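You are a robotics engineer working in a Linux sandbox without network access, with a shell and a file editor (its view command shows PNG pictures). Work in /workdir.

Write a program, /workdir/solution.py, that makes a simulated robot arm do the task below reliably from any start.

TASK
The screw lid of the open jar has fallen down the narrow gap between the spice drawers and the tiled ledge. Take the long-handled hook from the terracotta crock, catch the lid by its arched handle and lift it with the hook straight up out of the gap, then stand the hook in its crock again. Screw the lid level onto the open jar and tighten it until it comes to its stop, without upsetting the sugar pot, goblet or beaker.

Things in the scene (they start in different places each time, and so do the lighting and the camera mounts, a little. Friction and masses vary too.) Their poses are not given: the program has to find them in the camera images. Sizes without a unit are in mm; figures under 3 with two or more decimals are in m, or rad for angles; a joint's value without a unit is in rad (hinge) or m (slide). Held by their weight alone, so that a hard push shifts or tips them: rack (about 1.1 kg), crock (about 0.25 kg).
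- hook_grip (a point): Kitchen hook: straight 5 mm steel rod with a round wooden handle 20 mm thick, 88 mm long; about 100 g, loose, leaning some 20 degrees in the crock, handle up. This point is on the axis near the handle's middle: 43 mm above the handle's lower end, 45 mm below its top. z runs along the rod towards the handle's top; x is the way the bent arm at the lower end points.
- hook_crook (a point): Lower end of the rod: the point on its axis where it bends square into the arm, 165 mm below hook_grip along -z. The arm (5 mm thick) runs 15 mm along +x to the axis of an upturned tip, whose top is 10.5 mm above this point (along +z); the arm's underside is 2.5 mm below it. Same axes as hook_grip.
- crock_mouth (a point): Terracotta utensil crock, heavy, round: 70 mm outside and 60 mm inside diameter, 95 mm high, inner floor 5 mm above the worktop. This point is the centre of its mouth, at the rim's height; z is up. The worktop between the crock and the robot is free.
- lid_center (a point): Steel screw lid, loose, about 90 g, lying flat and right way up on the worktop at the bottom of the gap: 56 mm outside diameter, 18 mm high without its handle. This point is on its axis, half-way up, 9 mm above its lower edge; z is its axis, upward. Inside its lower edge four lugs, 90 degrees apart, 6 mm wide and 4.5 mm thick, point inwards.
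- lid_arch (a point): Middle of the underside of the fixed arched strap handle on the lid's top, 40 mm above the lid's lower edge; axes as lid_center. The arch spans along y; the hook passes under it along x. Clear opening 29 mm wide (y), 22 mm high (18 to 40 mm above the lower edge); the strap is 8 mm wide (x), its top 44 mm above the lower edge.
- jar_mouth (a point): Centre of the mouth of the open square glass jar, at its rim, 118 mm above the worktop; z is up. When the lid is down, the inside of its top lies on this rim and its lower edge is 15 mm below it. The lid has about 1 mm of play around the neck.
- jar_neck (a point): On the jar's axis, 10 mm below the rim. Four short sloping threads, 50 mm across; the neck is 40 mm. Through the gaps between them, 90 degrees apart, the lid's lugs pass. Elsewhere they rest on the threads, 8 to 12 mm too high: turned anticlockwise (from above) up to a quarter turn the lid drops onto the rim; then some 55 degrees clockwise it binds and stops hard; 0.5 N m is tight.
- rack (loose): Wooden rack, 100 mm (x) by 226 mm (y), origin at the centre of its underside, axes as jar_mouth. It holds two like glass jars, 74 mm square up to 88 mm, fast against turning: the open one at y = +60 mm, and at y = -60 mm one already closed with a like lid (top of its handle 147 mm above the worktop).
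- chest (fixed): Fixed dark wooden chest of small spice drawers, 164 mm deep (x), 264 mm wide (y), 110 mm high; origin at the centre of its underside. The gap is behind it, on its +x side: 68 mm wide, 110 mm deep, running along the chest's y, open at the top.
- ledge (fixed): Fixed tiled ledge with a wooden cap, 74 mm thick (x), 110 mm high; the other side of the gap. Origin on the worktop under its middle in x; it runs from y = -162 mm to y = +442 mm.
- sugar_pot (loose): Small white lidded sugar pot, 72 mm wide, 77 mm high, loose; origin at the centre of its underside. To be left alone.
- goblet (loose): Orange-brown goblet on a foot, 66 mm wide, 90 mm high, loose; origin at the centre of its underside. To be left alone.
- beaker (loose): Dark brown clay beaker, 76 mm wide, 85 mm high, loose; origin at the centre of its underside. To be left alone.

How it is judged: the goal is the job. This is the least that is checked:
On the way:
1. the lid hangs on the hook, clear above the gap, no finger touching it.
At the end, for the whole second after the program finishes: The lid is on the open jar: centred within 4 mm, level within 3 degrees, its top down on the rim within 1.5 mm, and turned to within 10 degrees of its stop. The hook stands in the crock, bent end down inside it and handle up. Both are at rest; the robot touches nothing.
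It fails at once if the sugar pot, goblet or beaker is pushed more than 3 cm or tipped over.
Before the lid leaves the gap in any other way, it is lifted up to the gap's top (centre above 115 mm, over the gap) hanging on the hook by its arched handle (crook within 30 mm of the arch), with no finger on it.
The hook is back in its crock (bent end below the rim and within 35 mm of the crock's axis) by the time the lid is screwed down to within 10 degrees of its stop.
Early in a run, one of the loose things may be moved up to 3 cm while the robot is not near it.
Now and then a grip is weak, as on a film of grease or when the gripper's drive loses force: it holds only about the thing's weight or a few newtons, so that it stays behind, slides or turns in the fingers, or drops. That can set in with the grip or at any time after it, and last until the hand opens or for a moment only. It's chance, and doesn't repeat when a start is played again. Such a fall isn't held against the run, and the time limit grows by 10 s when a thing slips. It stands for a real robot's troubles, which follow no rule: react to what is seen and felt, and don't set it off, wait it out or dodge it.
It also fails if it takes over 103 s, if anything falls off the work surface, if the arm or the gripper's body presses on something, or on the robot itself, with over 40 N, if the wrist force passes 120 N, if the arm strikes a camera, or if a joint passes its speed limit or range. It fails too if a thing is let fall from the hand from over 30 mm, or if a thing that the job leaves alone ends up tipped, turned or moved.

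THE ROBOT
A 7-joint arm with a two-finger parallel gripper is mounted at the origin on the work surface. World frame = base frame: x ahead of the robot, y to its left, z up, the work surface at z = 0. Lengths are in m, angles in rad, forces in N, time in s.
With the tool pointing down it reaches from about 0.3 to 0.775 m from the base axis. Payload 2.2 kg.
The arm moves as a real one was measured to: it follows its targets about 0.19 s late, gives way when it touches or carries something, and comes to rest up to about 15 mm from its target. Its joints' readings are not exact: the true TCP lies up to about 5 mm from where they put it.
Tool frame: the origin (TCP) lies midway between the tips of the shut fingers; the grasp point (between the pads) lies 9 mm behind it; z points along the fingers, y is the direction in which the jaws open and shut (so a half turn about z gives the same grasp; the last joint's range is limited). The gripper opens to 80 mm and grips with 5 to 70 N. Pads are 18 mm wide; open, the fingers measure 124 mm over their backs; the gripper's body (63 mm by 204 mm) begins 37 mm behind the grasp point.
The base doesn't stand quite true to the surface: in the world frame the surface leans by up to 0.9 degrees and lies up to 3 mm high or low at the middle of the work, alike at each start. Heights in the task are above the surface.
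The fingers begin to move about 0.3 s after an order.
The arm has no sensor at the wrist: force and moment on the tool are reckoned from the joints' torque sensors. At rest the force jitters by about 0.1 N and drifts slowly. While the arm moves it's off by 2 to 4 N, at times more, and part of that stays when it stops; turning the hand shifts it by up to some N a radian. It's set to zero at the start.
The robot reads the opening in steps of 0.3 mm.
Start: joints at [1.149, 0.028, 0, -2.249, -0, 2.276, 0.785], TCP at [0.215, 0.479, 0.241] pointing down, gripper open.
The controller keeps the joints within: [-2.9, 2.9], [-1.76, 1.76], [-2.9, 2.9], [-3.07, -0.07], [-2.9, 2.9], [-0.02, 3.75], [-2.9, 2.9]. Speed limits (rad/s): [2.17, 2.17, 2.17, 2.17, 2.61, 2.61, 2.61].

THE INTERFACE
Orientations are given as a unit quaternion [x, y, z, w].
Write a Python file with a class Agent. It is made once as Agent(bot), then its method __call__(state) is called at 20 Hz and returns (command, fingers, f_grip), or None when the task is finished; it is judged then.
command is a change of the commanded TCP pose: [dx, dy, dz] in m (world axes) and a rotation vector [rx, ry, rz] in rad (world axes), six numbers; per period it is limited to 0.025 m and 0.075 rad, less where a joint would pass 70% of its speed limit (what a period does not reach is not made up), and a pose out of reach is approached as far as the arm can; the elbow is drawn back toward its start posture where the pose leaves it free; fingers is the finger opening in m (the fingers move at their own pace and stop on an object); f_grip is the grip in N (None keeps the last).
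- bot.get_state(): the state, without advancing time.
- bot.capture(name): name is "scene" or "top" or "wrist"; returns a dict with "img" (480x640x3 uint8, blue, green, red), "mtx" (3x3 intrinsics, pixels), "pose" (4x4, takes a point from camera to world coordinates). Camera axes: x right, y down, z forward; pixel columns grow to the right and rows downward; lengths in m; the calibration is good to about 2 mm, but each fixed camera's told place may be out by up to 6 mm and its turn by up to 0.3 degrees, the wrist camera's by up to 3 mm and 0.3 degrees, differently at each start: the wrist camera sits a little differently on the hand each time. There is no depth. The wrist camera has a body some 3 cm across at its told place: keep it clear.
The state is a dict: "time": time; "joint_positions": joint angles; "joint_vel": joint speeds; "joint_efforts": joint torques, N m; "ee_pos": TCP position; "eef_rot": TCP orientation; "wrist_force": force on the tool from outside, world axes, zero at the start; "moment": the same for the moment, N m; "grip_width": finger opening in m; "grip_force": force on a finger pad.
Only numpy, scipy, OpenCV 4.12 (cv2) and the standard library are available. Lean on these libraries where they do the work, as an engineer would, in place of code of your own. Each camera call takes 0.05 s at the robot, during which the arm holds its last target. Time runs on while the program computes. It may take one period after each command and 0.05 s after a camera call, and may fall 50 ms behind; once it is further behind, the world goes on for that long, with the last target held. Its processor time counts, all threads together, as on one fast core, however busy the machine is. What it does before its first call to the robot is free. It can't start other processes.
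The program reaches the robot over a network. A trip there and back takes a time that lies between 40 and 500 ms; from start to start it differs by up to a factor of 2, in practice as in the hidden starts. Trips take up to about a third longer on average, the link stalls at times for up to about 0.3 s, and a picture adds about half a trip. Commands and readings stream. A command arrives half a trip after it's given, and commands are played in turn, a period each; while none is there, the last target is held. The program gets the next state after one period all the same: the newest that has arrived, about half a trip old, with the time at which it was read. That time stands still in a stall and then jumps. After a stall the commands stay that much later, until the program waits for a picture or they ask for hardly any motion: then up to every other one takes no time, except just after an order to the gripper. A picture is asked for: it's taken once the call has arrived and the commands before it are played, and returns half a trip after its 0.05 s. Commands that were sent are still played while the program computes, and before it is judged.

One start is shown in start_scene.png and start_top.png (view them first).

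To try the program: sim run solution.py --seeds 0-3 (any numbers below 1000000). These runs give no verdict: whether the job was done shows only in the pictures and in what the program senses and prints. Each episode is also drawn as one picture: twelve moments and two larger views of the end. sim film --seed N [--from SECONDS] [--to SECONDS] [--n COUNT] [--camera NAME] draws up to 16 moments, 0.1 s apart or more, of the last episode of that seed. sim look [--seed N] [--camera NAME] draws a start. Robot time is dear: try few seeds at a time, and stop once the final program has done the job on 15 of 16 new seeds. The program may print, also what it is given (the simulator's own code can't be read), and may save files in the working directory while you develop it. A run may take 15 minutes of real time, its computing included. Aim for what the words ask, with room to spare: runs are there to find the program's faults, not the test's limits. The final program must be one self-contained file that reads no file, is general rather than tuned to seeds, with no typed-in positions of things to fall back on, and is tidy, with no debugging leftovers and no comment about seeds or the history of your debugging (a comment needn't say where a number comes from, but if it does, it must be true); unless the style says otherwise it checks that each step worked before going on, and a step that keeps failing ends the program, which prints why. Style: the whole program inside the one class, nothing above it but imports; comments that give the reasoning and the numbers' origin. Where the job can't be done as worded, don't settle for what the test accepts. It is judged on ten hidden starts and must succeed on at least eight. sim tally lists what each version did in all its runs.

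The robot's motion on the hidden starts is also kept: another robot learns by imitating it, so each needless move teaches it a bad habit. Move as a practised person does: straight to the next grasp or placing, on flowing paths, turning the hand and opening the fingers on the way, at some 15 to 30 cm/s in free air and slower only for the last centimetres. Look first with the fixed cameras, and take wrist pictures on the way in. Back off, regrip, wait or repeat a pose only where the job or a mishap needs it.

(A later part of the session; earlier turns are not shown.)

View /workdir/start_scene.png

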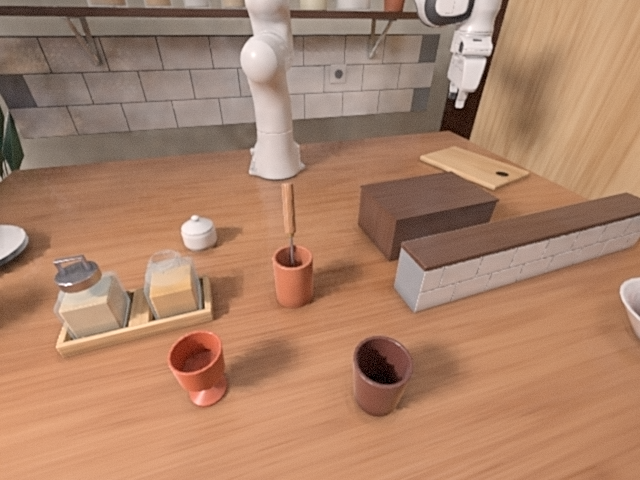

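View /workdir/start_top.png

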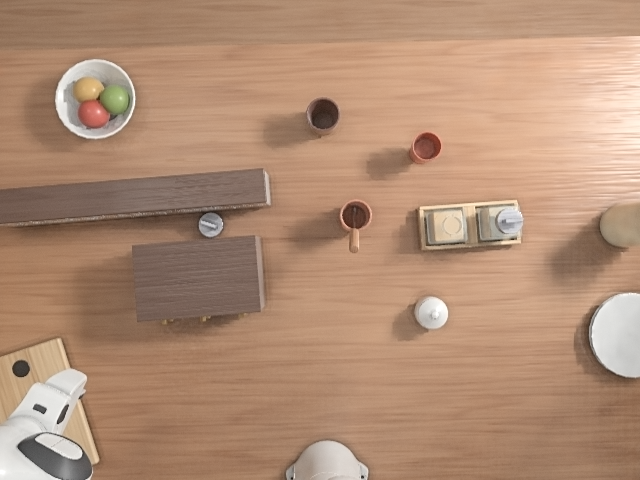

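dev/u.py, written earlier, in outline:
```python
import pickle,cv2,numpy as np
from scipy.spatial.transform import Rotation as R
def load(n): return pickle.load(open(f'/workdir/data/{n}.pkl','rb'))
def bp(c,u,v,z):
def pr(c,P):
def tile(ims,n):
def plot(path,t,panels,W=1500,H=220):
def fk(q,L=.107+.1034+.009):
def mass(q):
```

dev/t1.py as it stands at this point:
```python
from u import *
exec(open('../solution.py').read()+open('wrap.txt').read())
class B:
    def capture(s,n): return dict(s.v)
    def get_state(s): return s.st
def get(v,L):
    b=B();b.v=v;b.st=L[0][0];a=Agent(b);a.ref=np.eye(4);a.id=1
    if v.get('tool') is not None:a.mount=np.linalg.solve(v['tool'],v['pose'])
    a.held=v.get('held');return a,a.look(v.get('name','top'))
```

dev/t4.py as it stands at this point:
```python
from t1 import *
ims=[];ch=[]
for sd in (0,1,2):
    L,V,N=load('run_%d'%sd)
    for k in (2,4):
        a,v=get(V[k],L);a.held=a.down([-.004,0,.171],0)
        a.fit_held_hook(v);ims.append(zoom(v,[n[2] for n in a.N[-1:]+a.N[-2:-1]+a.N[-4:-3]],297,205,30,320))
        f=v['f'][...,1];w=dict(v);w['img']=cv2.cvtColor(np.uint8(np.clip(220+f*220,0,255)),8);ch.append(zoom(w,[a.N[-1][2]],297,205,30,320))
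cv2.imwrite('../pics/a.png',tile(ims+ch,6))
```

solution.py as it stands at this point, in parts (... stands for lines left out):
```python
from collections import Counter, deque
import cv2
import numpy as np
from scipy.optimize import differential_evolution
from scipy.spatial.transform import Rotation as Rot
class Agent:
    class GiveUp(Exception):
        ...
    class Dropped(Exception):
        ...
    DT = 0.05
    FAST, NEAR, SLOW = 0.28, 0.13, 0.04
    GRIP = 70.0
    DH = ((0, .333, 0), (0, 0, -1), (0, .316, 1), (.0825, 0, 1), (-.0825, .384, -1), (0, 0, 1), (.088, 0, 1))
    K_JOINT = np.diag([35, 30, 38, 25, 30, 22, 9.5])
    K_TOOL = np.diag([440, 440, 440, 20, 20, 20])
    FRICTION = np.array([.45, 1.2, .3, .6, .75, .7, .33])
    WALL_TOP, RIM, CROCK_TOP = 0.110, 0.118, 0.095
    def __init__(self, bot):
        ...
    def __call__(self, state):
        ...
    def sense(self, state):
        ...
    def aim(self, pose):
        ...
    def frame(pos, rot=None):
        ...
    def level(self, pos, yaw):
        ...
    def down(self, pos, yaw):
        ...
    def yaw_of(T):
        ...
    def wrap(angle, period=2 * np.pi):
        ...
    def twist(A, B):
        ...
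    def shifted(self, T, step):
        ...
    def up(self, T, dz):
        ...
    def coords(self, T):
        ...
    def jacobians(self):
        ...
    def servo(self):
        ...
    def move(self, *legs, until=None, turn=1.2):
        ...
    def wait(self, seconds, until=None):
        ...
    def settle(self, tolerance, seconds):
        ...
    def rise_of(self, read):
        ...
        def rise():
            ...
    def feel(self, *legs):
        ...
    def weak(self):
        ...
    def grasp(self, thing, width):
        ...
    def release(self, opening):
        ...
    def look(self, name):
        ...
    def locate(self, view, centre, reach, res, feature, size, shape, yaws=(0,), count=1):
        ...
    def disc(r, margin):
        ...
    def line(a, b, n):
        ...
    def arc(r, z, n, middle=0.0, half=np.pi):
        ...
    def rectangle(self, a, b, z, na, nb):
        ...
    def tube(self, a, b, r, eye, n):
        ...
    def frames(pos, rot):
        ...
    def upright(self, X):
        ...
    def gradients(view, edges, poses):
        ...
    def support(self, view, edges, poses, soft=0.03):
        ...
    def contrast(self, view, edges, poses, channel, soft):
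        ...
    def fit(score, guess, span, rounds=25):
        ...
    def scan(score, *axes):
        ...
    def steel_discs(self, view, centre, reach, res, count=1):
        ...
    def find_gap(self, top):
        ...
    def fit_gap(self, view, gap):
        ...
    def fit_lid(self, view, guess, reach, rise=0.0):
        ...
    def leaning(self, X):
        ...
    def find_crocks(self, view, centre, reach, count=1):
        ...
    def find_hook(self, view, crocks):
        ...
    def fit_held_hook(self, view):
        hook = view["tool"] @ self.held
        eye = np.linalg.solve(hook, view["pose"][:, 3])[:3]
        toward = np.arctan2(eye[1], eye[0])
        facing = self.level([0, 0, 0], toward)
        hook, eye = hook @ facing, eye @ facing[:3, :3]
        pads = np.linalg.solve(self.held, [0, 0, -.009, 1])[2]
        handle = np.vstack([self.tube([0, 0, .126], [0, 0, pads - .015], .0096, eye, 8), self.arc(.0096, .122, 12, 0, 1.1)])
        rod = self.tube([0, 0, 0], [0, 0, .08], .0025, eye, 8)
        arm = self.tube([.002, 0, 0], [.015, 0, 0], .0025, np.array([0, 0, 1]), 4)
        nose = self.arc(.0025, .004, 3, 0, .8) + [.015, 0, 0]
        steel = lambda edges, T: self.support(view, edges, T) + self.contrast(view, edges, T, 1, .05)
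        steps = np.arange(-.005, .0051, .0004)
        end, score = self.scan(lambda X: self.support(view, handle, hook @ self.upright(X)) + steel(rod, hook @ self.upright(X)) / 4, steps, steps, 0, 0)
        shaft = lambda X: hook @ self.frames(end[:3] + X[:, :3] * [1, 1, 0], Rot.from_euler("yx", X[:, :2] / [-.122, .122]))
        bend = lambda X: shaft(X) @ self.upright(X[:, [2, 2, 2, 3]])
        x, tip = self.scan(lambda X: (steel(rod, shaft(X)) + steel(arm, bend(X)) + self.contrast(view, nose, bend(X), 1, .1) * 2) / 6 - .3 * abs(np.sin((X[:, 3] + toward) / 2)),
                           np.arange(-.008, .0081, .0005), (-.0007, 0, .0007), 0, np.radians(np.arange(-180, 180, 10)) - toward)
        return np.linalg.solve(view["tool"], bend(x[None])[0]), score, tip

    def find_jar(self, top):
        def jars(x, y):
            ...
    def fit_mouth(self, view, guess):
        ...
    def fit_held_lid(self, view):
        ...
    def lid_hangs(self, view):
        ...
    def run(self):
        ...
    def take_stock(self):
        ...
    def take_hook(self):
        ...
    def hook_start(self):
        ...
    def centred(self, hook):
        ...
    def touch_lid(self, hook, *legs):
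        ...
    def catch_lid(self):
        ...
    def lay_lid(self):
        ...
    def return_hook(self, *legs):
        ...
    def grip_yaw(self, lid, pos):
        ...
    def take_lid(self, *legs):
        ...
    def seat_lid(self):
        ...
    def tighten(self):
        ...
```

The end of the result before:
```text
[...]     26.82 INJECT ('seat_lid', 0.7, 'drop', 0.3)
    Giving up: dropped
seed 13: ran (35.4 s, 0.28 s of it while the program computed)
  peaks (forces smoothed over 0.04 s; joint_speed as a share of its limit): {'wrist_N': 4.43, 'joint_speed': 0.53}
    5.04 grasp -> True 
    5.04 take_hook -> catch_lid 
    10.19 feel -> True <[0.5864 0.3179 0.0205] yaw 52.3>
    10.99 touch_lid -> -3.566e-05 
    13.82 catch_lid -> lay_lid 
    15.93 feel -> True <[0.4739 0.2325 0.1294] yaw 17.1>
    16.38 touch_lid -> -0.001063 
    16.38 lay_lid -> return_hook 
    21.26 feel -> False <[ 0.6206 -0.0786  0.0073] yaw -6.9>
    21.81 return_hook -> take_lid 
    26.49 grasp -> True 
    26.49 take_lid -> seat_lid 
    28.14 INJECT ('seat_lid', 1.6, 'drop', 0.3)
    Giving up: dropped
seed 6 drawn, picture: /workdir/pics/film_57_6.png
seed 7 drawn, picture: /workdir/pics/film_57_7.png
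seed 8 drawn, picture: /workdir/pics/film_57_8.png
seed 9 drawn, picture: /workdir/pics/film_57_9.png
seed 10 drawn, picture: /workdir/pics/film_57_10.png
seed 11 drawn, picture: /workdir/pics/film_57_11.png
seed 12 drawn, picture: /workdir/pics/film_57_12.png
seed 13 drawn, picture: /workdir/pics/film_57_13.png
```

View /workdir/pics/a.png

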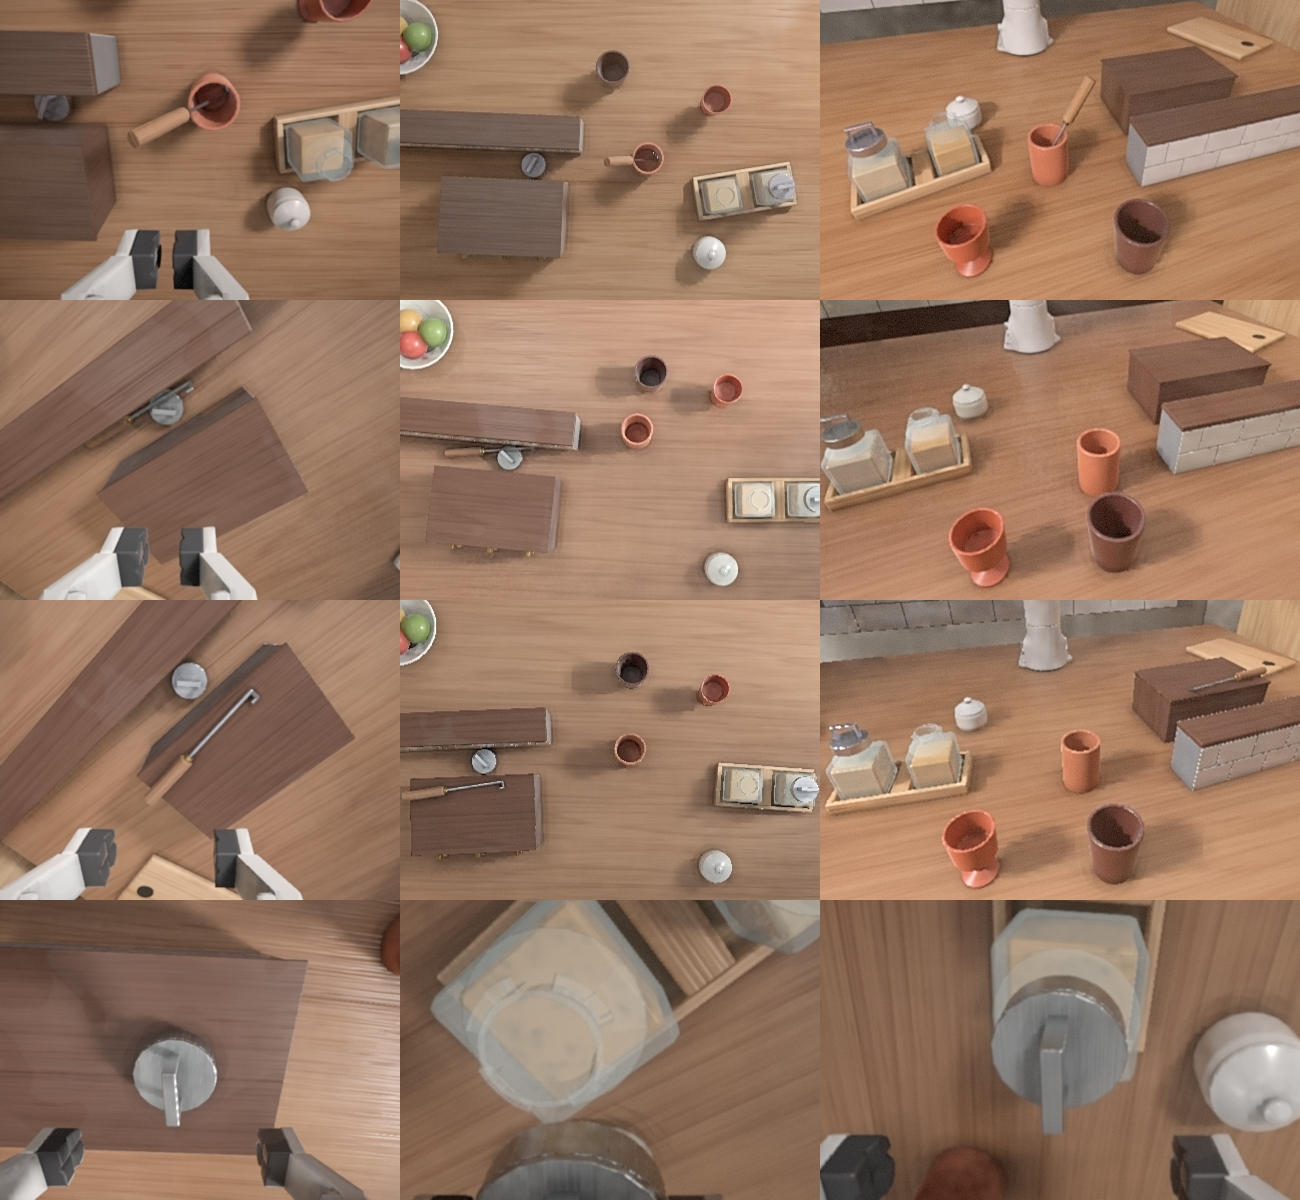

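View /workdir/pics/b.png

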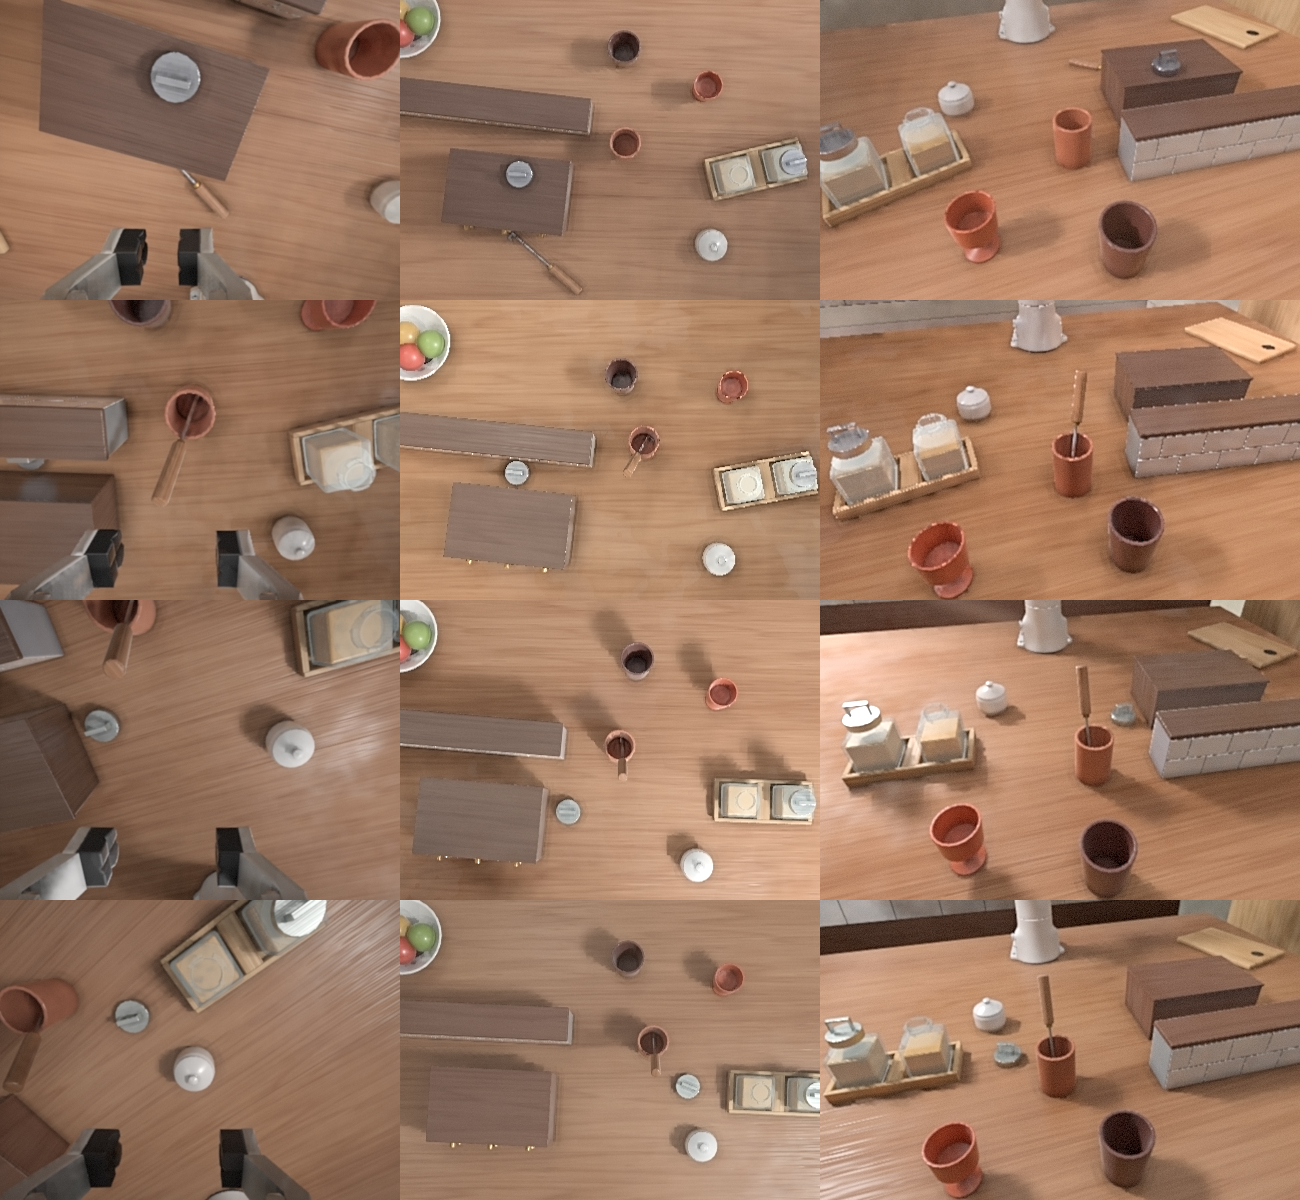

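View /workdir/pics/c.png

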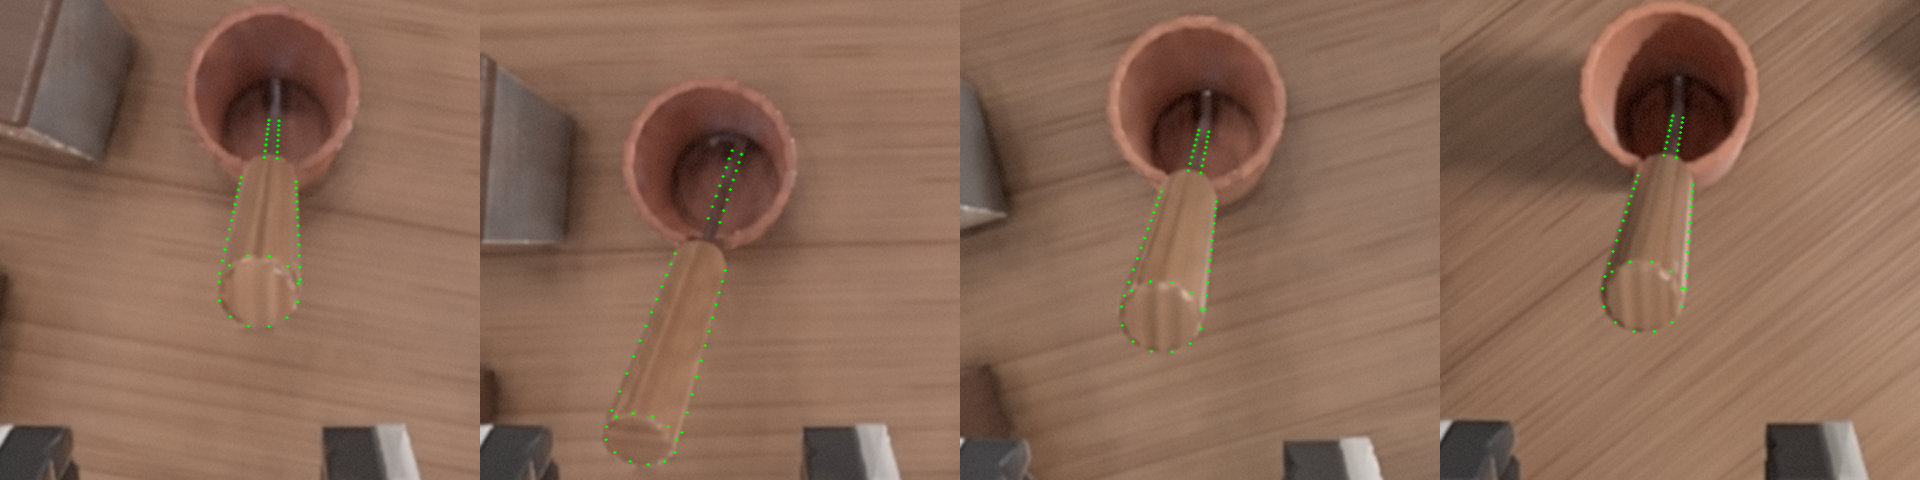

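```bash
cd /workdir; awk '/^seed (9|10|11):/{p=1} /^seed (12):/{p=0} p' last.log | cut -c1-200; cd dev; python3 -c "
from u import *
ims=[]
for sd in (9,10,11):
    L,V,N=load('run_%d'%sd)
    for k in sorted({k for n,k,e in N if n=='fit_held_hook'}):
        ims.append(zoom(V[k],[e for n,j,e in N if j==k],300,220,150))
L,V,N=load('run_9');ims.append(zoom(V[6],[],300,220,150));ims.append(zoom(V[2],[],300,220,150))
cv2.imwrite('../pics/a.png',tile(ims,3))"
```

View /workdir/pics/a.png

```text
seed 9: ran (49.48 s, 0.68 s of it while the program computed)
  peaks (forces smoothed over 0.04 s; joint_speed as a share of its limit): {'wrist_N': 13.76, 'joint_speed': 0.7}
  printed:
    ID 028648c0
    0.39   find_gap (<[0.5933 0.253  0.    ] yaw 4.0>, [0.59  0.243 0.   ]) L0.38 0.72 0.28 0.33 0.25 0.59 
    0.39   fit_lid <[ 0.5907  0.244  -0.    ] yaw 104.1> L0.38 0.66 0.82 0.82 
    0.39   find_crocks ([ 0.7534 -0.2393 -0.    ], [ 0.6052 -0.0177 -0.    ]) L0.40 0.75 0.7 0.3 
    0.39   find_hook [ 0.6052 -0.0177 -0.      3.6597  0.4466 -0.107 ] 0.26 0.74 0.69 
    3.55   find_crocks ([ 0.6037 -0.0274  0.    ]) L0.22 0.61 
    3.55   find_hook [ 0.6037 -0.0274  0.      3.5479  0.433  -0.0583] 0.66 0.62 
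    5.36 grasp -> True 
    5.36 take_hook -> catch_lid 
    6.01 catch_lid -> return_hook 
    6.01 WEAK True 29.477455896922038
    6.10 WEAK False 70.00270083546638
    7.26   lid_hangs False L0.05 L0.06 
    7.26   find_crocks ([ 0.6027 -0.0327 -0.    ]) L0.22 0.66 
    9.45 feel -> False <[ 0.6117 -0.0313  0.0115] yaw -2.6>
    10.06 return_hook -> take_hook 
    11.05   find_crocks ([ 0.5965 -0.0249 -0.    ]) L0.21 0.6 
    11.05   find_hook [ 0.5965 -0.0249 -0.      3.2688  0.5798 -0.2117] 0.61 0.55 
    13.05 grasp -> True 
    13.05 take_hook -> catch_lid 
    16.15   fit_held_hook (<[-0.0085 -0.0008  0.1742] yaw -80.1>, 0.87, 0.3787) 0.87 0.38 <[-0.0008  0.0018  0.174 ] yaw -0.1>
    16.15   fit_lid <[ 0.5888  0.2367 -0.    ] yaw 106.6> L0.41 0.66 0.85 0.86 
    16.15   fit_gap <[0.5889 0.2527 0.    ] yaw 4.0> 0.68 
    16.15 catch_lid -> catch_lid 
    18.60   fit_held_hook (<[-0.009  -0.0014  0.1742] yaw -80.1>, 0.9331, 0.5177) 0.93 0.52 <[-0.0085 -0.0008  0.1742] yaw -80.1>
    18.60   fit_lid <[ 0.591   0.2352 -0.    ] yaw 106.0> L0.39 0.49 0.86 0.86 
    18.60   fit_gap <[0.5905 0.2528 0.    ] yaw 4.9> 0.51 
    20.60 feel -> True <[0.5978 0.2096 0.018 ] yaw 106.2>
    21.15 touch_lid -> -0.002528 
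    22.00 INJECT ('touch_lid', 3.6, 'drop', 0.3)
    22.45 WEAK True 6.9801438599824905
    22.80 WEAK False 69.85591024160385
    24.18   lid_hangs True L0.40 L0.19 
    24.18 catch_lid -> lay_lid 
    25.98 feel -> True <[0.4869 0.1802 0.1348] yaw 97.8>
    26.57 touch_lid -> 0.004287 
    26.57 lay_lid -> return_hook 
    29.55   lid_hangs False L0.06 L0.06 
    29.55   find_crocks ([ 0.5891 -0.0361 -0.    ]) L0.25 0.68 
    31.75 feel -> False <[ 0.5992 -0.0292  0.0117] yaw -3.2>
    32.35 return_hook -> take_lid 
    35.26   find_crocks ([ 0.5911 -0.0219 -0.    ]) L0.28 0.72 
    35.26   find_hook [ 0.5911 -0.0219 -0.      3.5949  0.4303 -0.2076] 0.66 0.7 
    35.26   find_jar <[ 0.5049 -0.235   0.118 ] yaw 9.4> L0.52 0.77 
    35.26   fit_lid <[0.4839 0.1892 0.114 ] yaw 99.4> L0.37 0.47 0.8 0.83 
    37.39 grasp -> True 
    37.39 take_lid -> seat_lid 
    40.70   fit_mouth [ 0.4996 -0.2411  0.1177] L0.63 0.55 
    40.70   fit_held_lid <[-0.0052  0.002   0.0105] yaw -90.3> 0.65 <[-0.0012 -0.0004  0.0066] yaw -90.3>
    43.36 feel -> True <[ 0.4998 -0.2415  0.1022] yaw 62.3>
    43.36 seat_lid -> tighten 
    48.05   fit_lid <[ 0.5041 -0.2449  0.1011] yaw 5.2> L0.39 0.41 0.77 0.78 
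    48.05 tighten -> None final [ 0.0045 -0.0038 -0.0016] rel -4.1
seed 10: ran (19.71 s, 0.36 s of it while the program computed)
  peaks (forces smoothed over 0.04 s; joint_speed as a share of its limit): {'wrist_N': 3.67, 'joint_speed': 0.6}
  printed:
    ID 50354722
    0.33   find_gap (<[0.5879 0.2272 0.    ] yaw -5.0>, [0.593 0.285 0.   ]) L0.40 0.61 0.27 0.36 0.38 0.62 
    0.33   fit_lid <[0.5943 0.285  0.    ] yaw 144.0> L0.40 0.72 0.75 0.75 
    0.33   find_crocks ([ 0.7196 -0.2004  0.    ], [ 0.5862 -0.0209  0.    ]) L0.37 0.72 0.7 0.34 
    0.33   find_hook [ 0.5862 -0.0209  0.      3.8377  0.4164 -0.0616] 0.26 0.62 0.61 
    3.55   find_crocks ([ 0.5887 -0.0234 -0.    ]) L0.28 0.57 
    3.55   find_hook [ 0.5887 -0.0234 -0.      3.7645  0.3984 -0.001 ] 0.64 0.6 
    5.40 grasp -> True 
    5.40 take_hook -> catch_lid 
    8.25   fit_held_hook (<[0.004  0.0001 0.1714] yaw 0.1>, 0.9454, 0.568) 0.95 0.57 <[-0.0006 -0.0003  0.1714] yaw 0.1>
    8.25   fit_lid <[0.601  0.2851 0.    ] yaw 146.8> L0.56 0.68 0.78 0.79 
    8.25   fit_gap <[0.5961 0.2265 0.    ] yaw -3.6> 0.45 
    9.95 feel -> True <[0.5799 0.2968 0.0238] yaw -33.3>
    10.81 touch_lid -> 0.003345 
    13.65   lid_hangs True L0.51 L0.24 
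    13.65 catch_lid -> lay_lid 
    14.20 INJECT ('lay_lid', 0.8, 'drop', 0.3)
    14.65 WEAK True 0.0
    15.10 WEAK False 0.0
    Giving up: dropped
seed 11: ran (20.02 s, 0.51 s of it while the program computed)
  peaks (forces smoothed over 0.04 s; joint_speed as a share of its limit): {'wrist_N': 10.5, 'joint_speed': 0.53}
  printed:
    ID f9ce43d0
    0.39   find_gap (<[0.5418 0.2452 0.    ] yaw -8.0>, [0.548 0.261 0.   ]) L0.46 0.6 0.31 0.26 0.36 0.54 
    0.39   fit_lid <[ 0.5481  0.2607 -0.    ] yaw 174.0> L0.45 0.75 0.72 0.72 
    0.39   find_crocks ([ 0.7343 -0.2398  0.    ], [ 0.6135 -0.0406  0.    ]) L0.32 0.66 0.65 0.32 
    0.39   find_hook [ 0.6135 -0.0406  0.      3.2044  0.4116  0.0422] 0.27 0.7 0.68 
    3.47   find_crocks ([ 0.6222 -0.0441 -0.    ]) L0.21 0.56 
    3.47   find_hook [ 0.6222 -0.0441 -0.      3.2311  0.4053 -0.0113] 0.63 0.56 
    5.27 grasp -> True 
    5.27 take_hook -> catch_lid 
    8.16   fit_held_hook (<[-0.0049 -0.0002  0.1704] yaw 0.1>, 0.8339, 0.3908) 0.83 0.39 <[-0.0007 -0.0001  0.1704] yaw 0.1>
    8.16   fit_lid <[0.5604 0.2566 0.    ] yaw 175.7> L0.54 0.69 0.79 0.8 
    8.16   fit_gap <[0.5534 0.2435 0.    ] yaw -6.2> 0.4 
    9.54 feel -> True <[0.5346 0.258  0.0462] yaw -4.2>
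    10.39 touch_lid -> 0.02566 
    11.43 catch_lid -> return_hook 
    12.78 INJECT ('return_hook', 1.3, 'drop', 0.3)
    13.26   lid_hangs False L0.07 L0.09 
    13.26   find_crocks ([ 0.6208 -0.0492 -0.    ]) L0.23 0.68 
    13.03 WEAK True 69.7606086730957
    14.02 WEAK False 0.0
    Giving up: dropped
```

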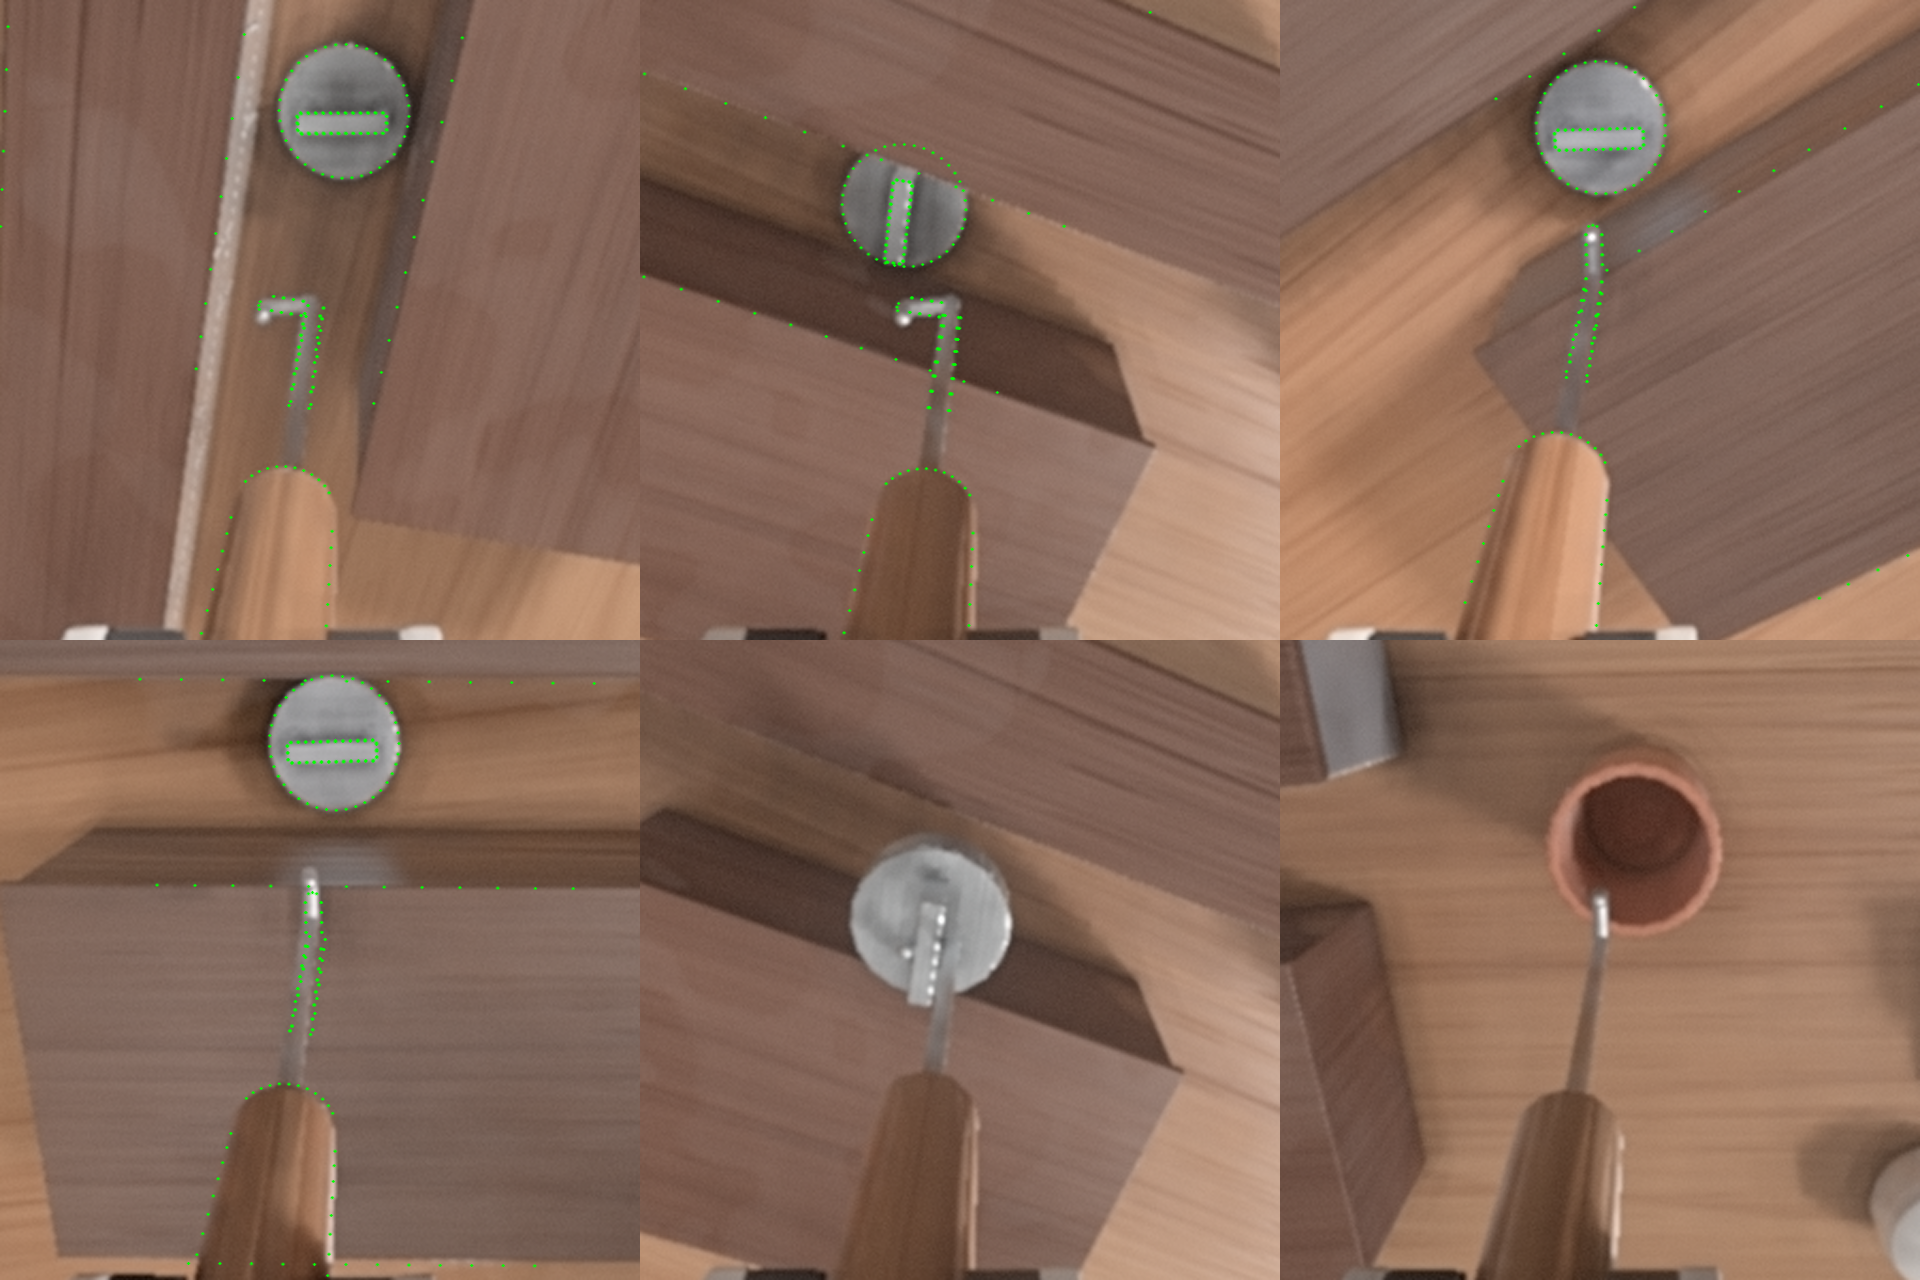

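```bash
cd /workdir; python3 - <<'E'
s=open('solution.py').read()
def rep(a,b,new):
    global s
    i=s.index(a);j=s.index(b,i) if b else len(s);s=s[:i]+new+s[j:]
rep("        arm = self.tube([.002",'        return np.linalg.solve(view["tool"], bend','''        arm, beyond = (self.tube([a, 0, z], [b, 0, z], .0022, np.array([0, 0, 1]), 5) for a, b, z in ((.004, .0145, 0), (.0175, .0225, 0)))
        nose = self.arc(.0025, .004, 3, 0, .8) + [.015, 0, 0]
        steel = lambda edges, T: self.support(view, edges, T) + self.contrast(view, edges, T, 1, .05)
        shiny = lambda edges, T: self.contrast(view, edges, T, 0, .05) + self.contrast(view, edges, T, 1, .05)
        steps = np.arange(-.005, .0051, .0004)
        end, score = self.scan(lambda X: self.support(view, handle, hook @ self.upright(X)) + steel(rod, hook @ self.upright(X)) / 4, steps, steps, 0, 0)
        shaft = lambda X: hook @ self.frames(end[:3] + X[:, :3] * [1, 1, 0], Rot.from_euler("yx", X[:, :2] / [-.122, .122]))
        bend = lambda X: shaft(X) @ self.upright(X[:, [2, 2, 2, 3]])

        def crook(X):
            T = bend(X)
            seen = steel(rod, shaft(X)) / 2 + shiny(arm, T) + (shiny(nose, T) - np.maximum(shiny(beyond, T), 0)) / 2
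            return seen / 2 - .3 * abs(np.sin((X[:, 3] + toward) / 2))
        x, tip = self.scan(crook, np.arange(-.008, .0081, .0005), (-.0007, 0, .0007), 0, np.radians(np.arange(-180, 180, 10)) - toward)
''')
open('solution.py','w').write(s)
E
cd dev; cat > t4.py <<'E'
from t1 import *
import time
ims=[]
for sd in range(14):
    L,V,N=load('run_%d'%sd)
    ks=sorted({k for n,k,e in N if n in('fit_held_hook','held')}|{k for n,k,e in N if n=='find_crocks' and V[k]['held'] is not None})
    for k in ks:
        a,v=get(V[k],L)
        if sd<3:a.held=a.down([-.007,0,.171],0)
        print(sd,k,end=' ');t=time.process_time();h,_,_=a.fit_held_hook(v);T=v['tool']@h;e=np.vstack([a.arc(.0025,0,5,0,1.5)+[.015,0,0],a.line([0,0,0],[0,0,.001],1)])
        im=zoom(v,[e@T[:3,:3].T+T[:3,3]],*np.int32(pr(v,T[:3,3]+T[:3,0]*.005)),26,240);cv2.putText(im,'%d/%d'%(sd,k),(3,15),0,.5,(255,255,255));ims.append(im)
print(time.process_time()-t)
cv2.imwrite('../pics/a.png',tile(ims,7))
E
python3 t4.py; python3 - <<'E'
from u import *
L,V,N=load('run_10')
for l in L:
    s=l[0]
    if 9.1<s['time']<10.9: print('%.2f'%s['time'],s['ee_pos'].round(4),l[1][2,3].round(4),s['wrist_force'].round(1),round(s['grip_force']))
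E
```

View /workdir/pics/a.png

```text
0 2 0.29   fit_held_hook (<[-0.0117  0.0009  0.171 ] yaw 0.0>, 1.138, 1.177) 1.14 1.18 <[-0.007  0.     0.171] yaw 0.0>
0 4 0.29   fit_held_hook (<[-0.0162  0.0001  0.171 ] yaw 10.0>, 0.8387, 1.228) 0.84 1.23 <[-0.007  0.     0.171] yaw 0.0>
1 2 0.34   fit_held_hook (<[-0.0049 -0.0019  0.171 ] yaw -0.0>, 0.9571, 0.9834) 0.96 0.98 <[-0.007  0.     0.171] yaw 0.0>
1 4 0.34   fit_held_hook (<[-0.0051 -0.0018  0.171 ] yaw 0.0>, 0.8161, 1.199) 0.82 1.2 <[-0.007  0.     0.171] yaw 0.0>
2 2 0.42   fit_held_hook (<[-0.0099 -0.0019  0.171 ] yaw -0.0>, 0.8867, 1.229) 0.89 1.23 <[-0.007  0.     0.171] yaw 0.0>
2 4 0.42   fit_held_hook (<[-0.0071 -0.0002  0.171 ] yaw -10.0>, 0.8328, 1.312) 0.83 1.31 <[-0.007  0.     0.171] yaw 0.0>
3 2 0.35   fit_held_hook (<[-0.0034 -0.0011  0.1707] yaw -0.2>, 0.9326, 1.121) 0.93 1.12 <[-0.0013 -0.0006  0.1707] yaw -0.2>
3 4 0.35   fit_held_hook (<[-0.0058 -0.0006  0.1707] yaw -0.2>, 0.8615, 1.167) 0.86 1.17 <[-0.0034 -0.0011  0.1707] yaw -0.2>
4 2 0.43   fit_held_hook (<[-0.0014  0.0009  0.1707] yaw -0.1>, 0.8442, 1.022) 0.84 1.02 <[0.0001 0.0005 0.1707] yaw -0.1>
4 3 0.43   fit_held_hook (<[0.0019 0.0004 0.1707] yaw -0.1>, 0.754, 1.248) 0.75 1.25 <[-0.0019  0.0008  0.1707] yaw -0.1>
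5 2 0.38   fit_held_hook (<[0.0031 0.0013 0.1701] yaw 0.0>, 0.9354, 1.284) 0.94 1.28 <[-0.      0.0005  0.1701] yaw 0.0>
5 4 0.38   fit_held_hook (<[0.0013 0.0015 0.1702] yaw 0.1>, 0.9644, 1.099) 0.96 1.1 <[0.0031 0.0013 0.1701] yaw 0.0>
8 2 0.47   fit_held_hook (<[0.002  0.0003 0.1698] yaw -10.1>, 0.9251, 1.186) 0.93 1.19 <[-0.0005 -0.      0.1698] yaw -0.1>
9 2 0.39   fit_held_hook (<[-0.0031  0.0025  0.1701] yaw 0.0>, 0.9146, 1.301) 0.91 1.3 <[-0.0003 -0.0003  0.1701] yaw 0.0>
9 4 0.39   fit_held_hook (<[-0.0071 -0.0006  0.1742] yaw -90.1>, 0.87, 1.061) 0.87 1.06 <[-0.0008  0.0018  0.174 ] yaw -0.1>
9 5 0.39   fit_held_hook (<[-0.009  -0.0014  0.1742] yaw -80.1>, 0.9331, 1.183) 0.93 1.18 <[-0.0085 -0.0008  0.1742] yaw -80.1>
9 7 0.39   fit_held_hook (<[-0.006  -0.      0.1742] yaw -90.1>, 0.5957, 1.171) 0.6 1.17 <[-0.009  -0.0014  0.1742] yaw -80.1>
10 2 0.33   fit_held_hook (<[0.0035 0.     0.1714] yaw 0.1>, 0.9454, 1.199) 0.95 1.2 <[-0.0006 -0.0003  0.1714] yaw 0.1>
11 2 0.39   fit_held_hook (<[0.0034 0.0015 0.1704] yaw -9.9>, 0.8339, 0.9403) 0.83 0.94 <[-0.0007 -0.0001  0.1704] yaw 0.1>
11 3 0.39   fit_held_hook (<[0.0006 0.0001 0.1705] yaw -9.9>, 0.9227, 1.283) 0.92 1.28 <[-0.0049 -0.0002  0.1704] yaw 0.1>
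12 2 0.41   fit_held_hook (<[0.0007 0.0011 0.1705] yaw 0.0>, 1.031, 1.095) 1.03 1.1 <[-0.      0.0012  0.1705] yaw 0.0>
12 4 0.41   fit_held_hook (<[0.0009 0.0016 0.1705] yaw 0.0>, 0.9879, 1.152) 0.99 1.15 <[0.0007 0.0011 0.1705] yaw 0.0>
13 2 0.31   fit_held_hook (<[0.0003 0.0013 0.1712] yaw -9.8>, 1.045, 1.152) 1.05 1.15 <[-0.0013 -0.0001  0.1712] yaw 0.2>
13 4 0.31   fit_held_hook (<[-0.0003  0.0002  0.1711] yaw 0.2>, 0.9685, 1.293) 0.97 1.29 <[-0.0032  0.0006  0.1712] yaw 0.2>
0.11209506299999994
9.11 [0.5904 0.2951 0.2564] 0.2253 [ 2.3 -0.8 -0.2] 70
9.16 [0.589  0.2962 0.2497] 0.2213 [ 1.7 -0.5 -0.5] 70
9.20 [0.5876 0.297  0.2445] 0.2173 [ 1.7 -0.1 -1.1] 70
9.26 [0.5856 0.2978 0.2376] 0.2133 [ 1.2  0.  -1.5] 70
9.31 [0.584  0.2981 0.2324] 0.2095 [ 1.2  0.  -2.3] 70
9.36 [0.5828 0.2981 0.2279] 0.2061 [ 1.8  0.2 -2.4] 70
9.41 [0.582  0.298  0.2238] 0.2036 [ 1.9  0.1 -1.9] 70
9.46 [0.5814 0.2977 0.2201] 0.2018 [ 1.7  0.6 -1.9] 70
9.50 [0.5811 0.2974 0.2171] 0.2002 [ 2.   0.3 -2.1] 70
9.56 [0.5808 0.2972 0.213 ] 0.1987 [ 1.5  0.8 -2.5] 70
9.60 [0.5806 0.2971 0.2102] 0.1972 [ 1.5  0.8 -2.4] 70
9.66 [0.5805 0.2969 0.2064] 0.1957 [ 1.3  1.2 -2.3] 70
9.71 [0.5803 0.2968 0.2034] 0.1942 [ 1.1  1.1 -1.6] 70
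9.76 [0.5803 0.2968 0.201 ] 0.1927 [ 1.   1.1 -1.4] 70
9.80 [0.5803 0.2968 0.1992] 0.1912 [ 1.1  0.8 -1.4] 70
9.86 [0.5803 0.2968 0.1972] 0.1897 [ 0.7  1.2 -1.1] 70
9.91 [0.5803 0.2969 0.1958] 0.1882 [ 0.6  1.  -0.9] 70
9.95 [0.5805 0.2971 0.1952] 0.1997 [0.3 1.  3.7] 70
10.01 [0.5808 0.2974 0.1953] 0.1997 [0.1 0.8 2.5] 70
10.06 [0.5809 0.2974 0.1953] 0.1997 [0.1 0.8 2.8] 70
10.10 [0.5809 0.2975 0.1953] 0.1997 [-0.3  0.9  3.6] 70
10.16 [0.5811 0.2975 0.1952] 0.1997 [-0.1  0.9  3.9] 70
10.21 [0.5811 0.2975 0.1955] 0.1997 [ 0.4  1.2 -0.4] 70
10.25 [0.5811 0.2976 0.1957] 0.1997 [ 0.5  1.  -1. ] 70
10.31 [0.5812 0.2976 0.1959] 0.1997 [ 0.4  1.3 -1.2] 70
10.35 [0.5812 0.2977 0.1962] 0.1997 [ 0.3  1.3 -1.2] 70
10.40 [0.581  0.2977 0.1967] 0.1997 [ 0.3  1.7 -1.1] 70
10.46 [0.5807 0.2978 0.1974] 0.1997 [ 0.6  1.5 -1.8] 70
10.51 [0.5805 0.2978 0.1981] 0.1997 [ 0.3  1.6 -1.7] 70
10.55 [0.5804 0.2978 0.1986] 0.1997 [ 0.4  1.6 -1.8] 70
10.61 [0.5802 0.2978 0.1993] 0.1997 [ 0.5  1.6 -1.7] 70
10.66 [0.5801 0.2978 0.1997] 0.1997 [ 0.5  1.4 -1.6] 70
10.71 [0.5801 0.2978 0.2   ] 0.1997 [ 0.6  1.3 -1.7] 70
10.75 [0.5801 0.2978 0.2   ] 0.1997 [ 0.6  1.4 -1.6] 70
10.81 [0.5802 0.2977 0.2   ] 0.1997 [ 0.8  1.5 -1.6] 70
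10.86 [0.5802 0.2977 0.2   ] 0.1997 [ 0.7  1.4 -1.9] 70
```

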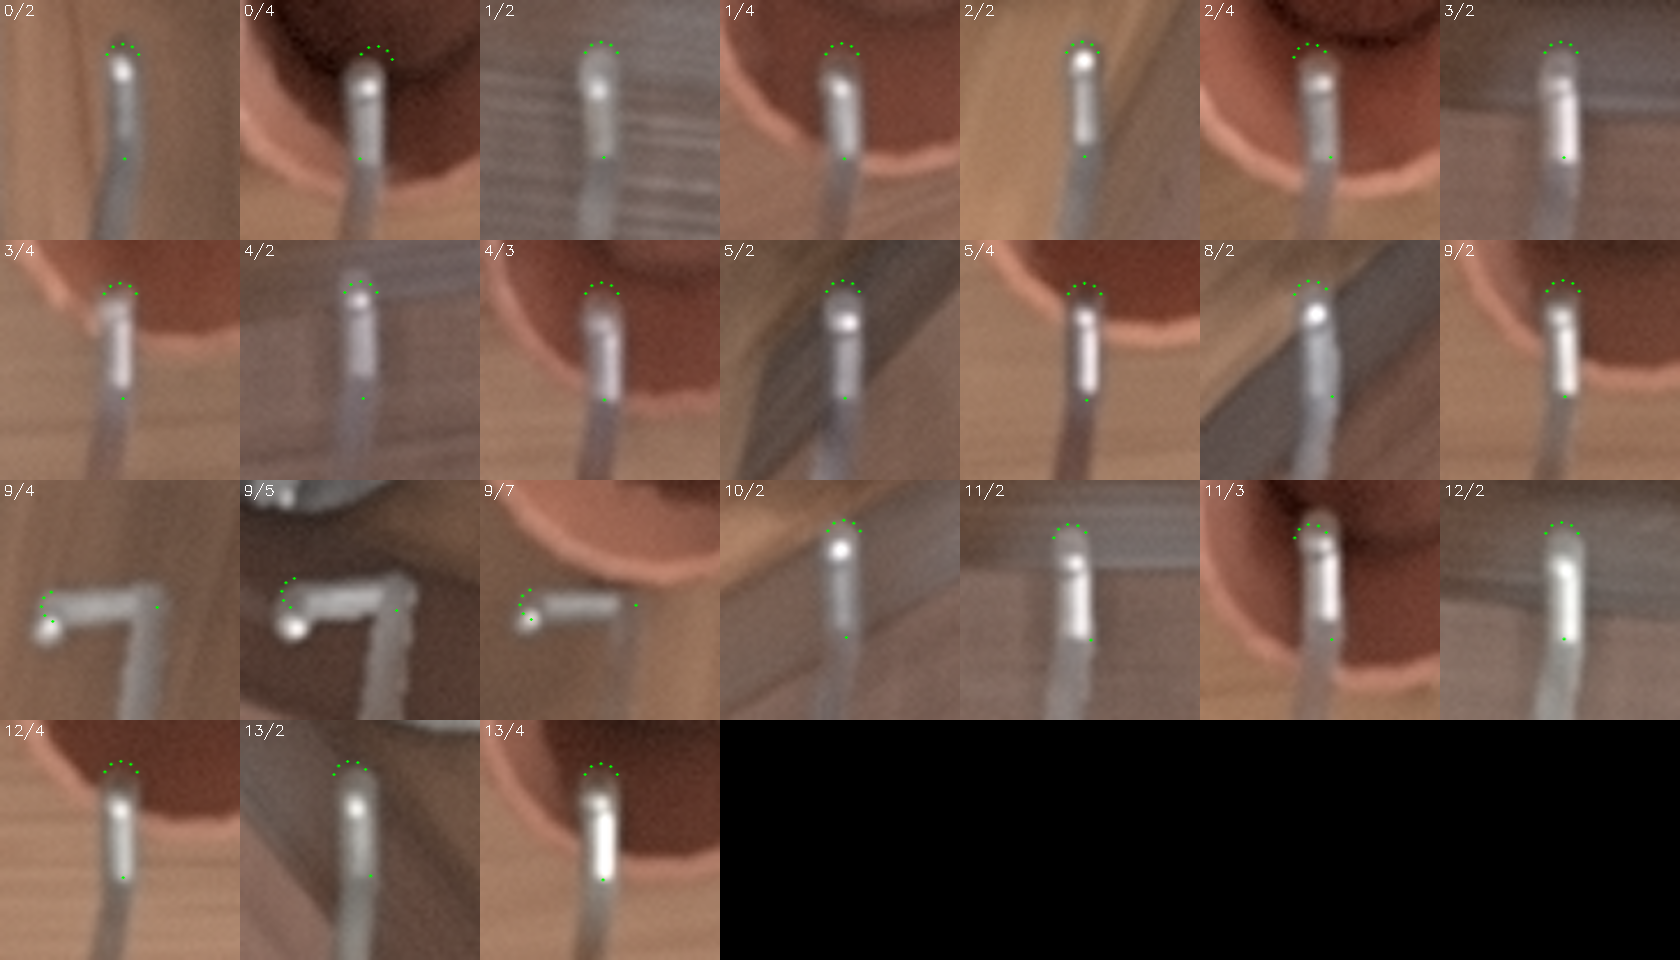

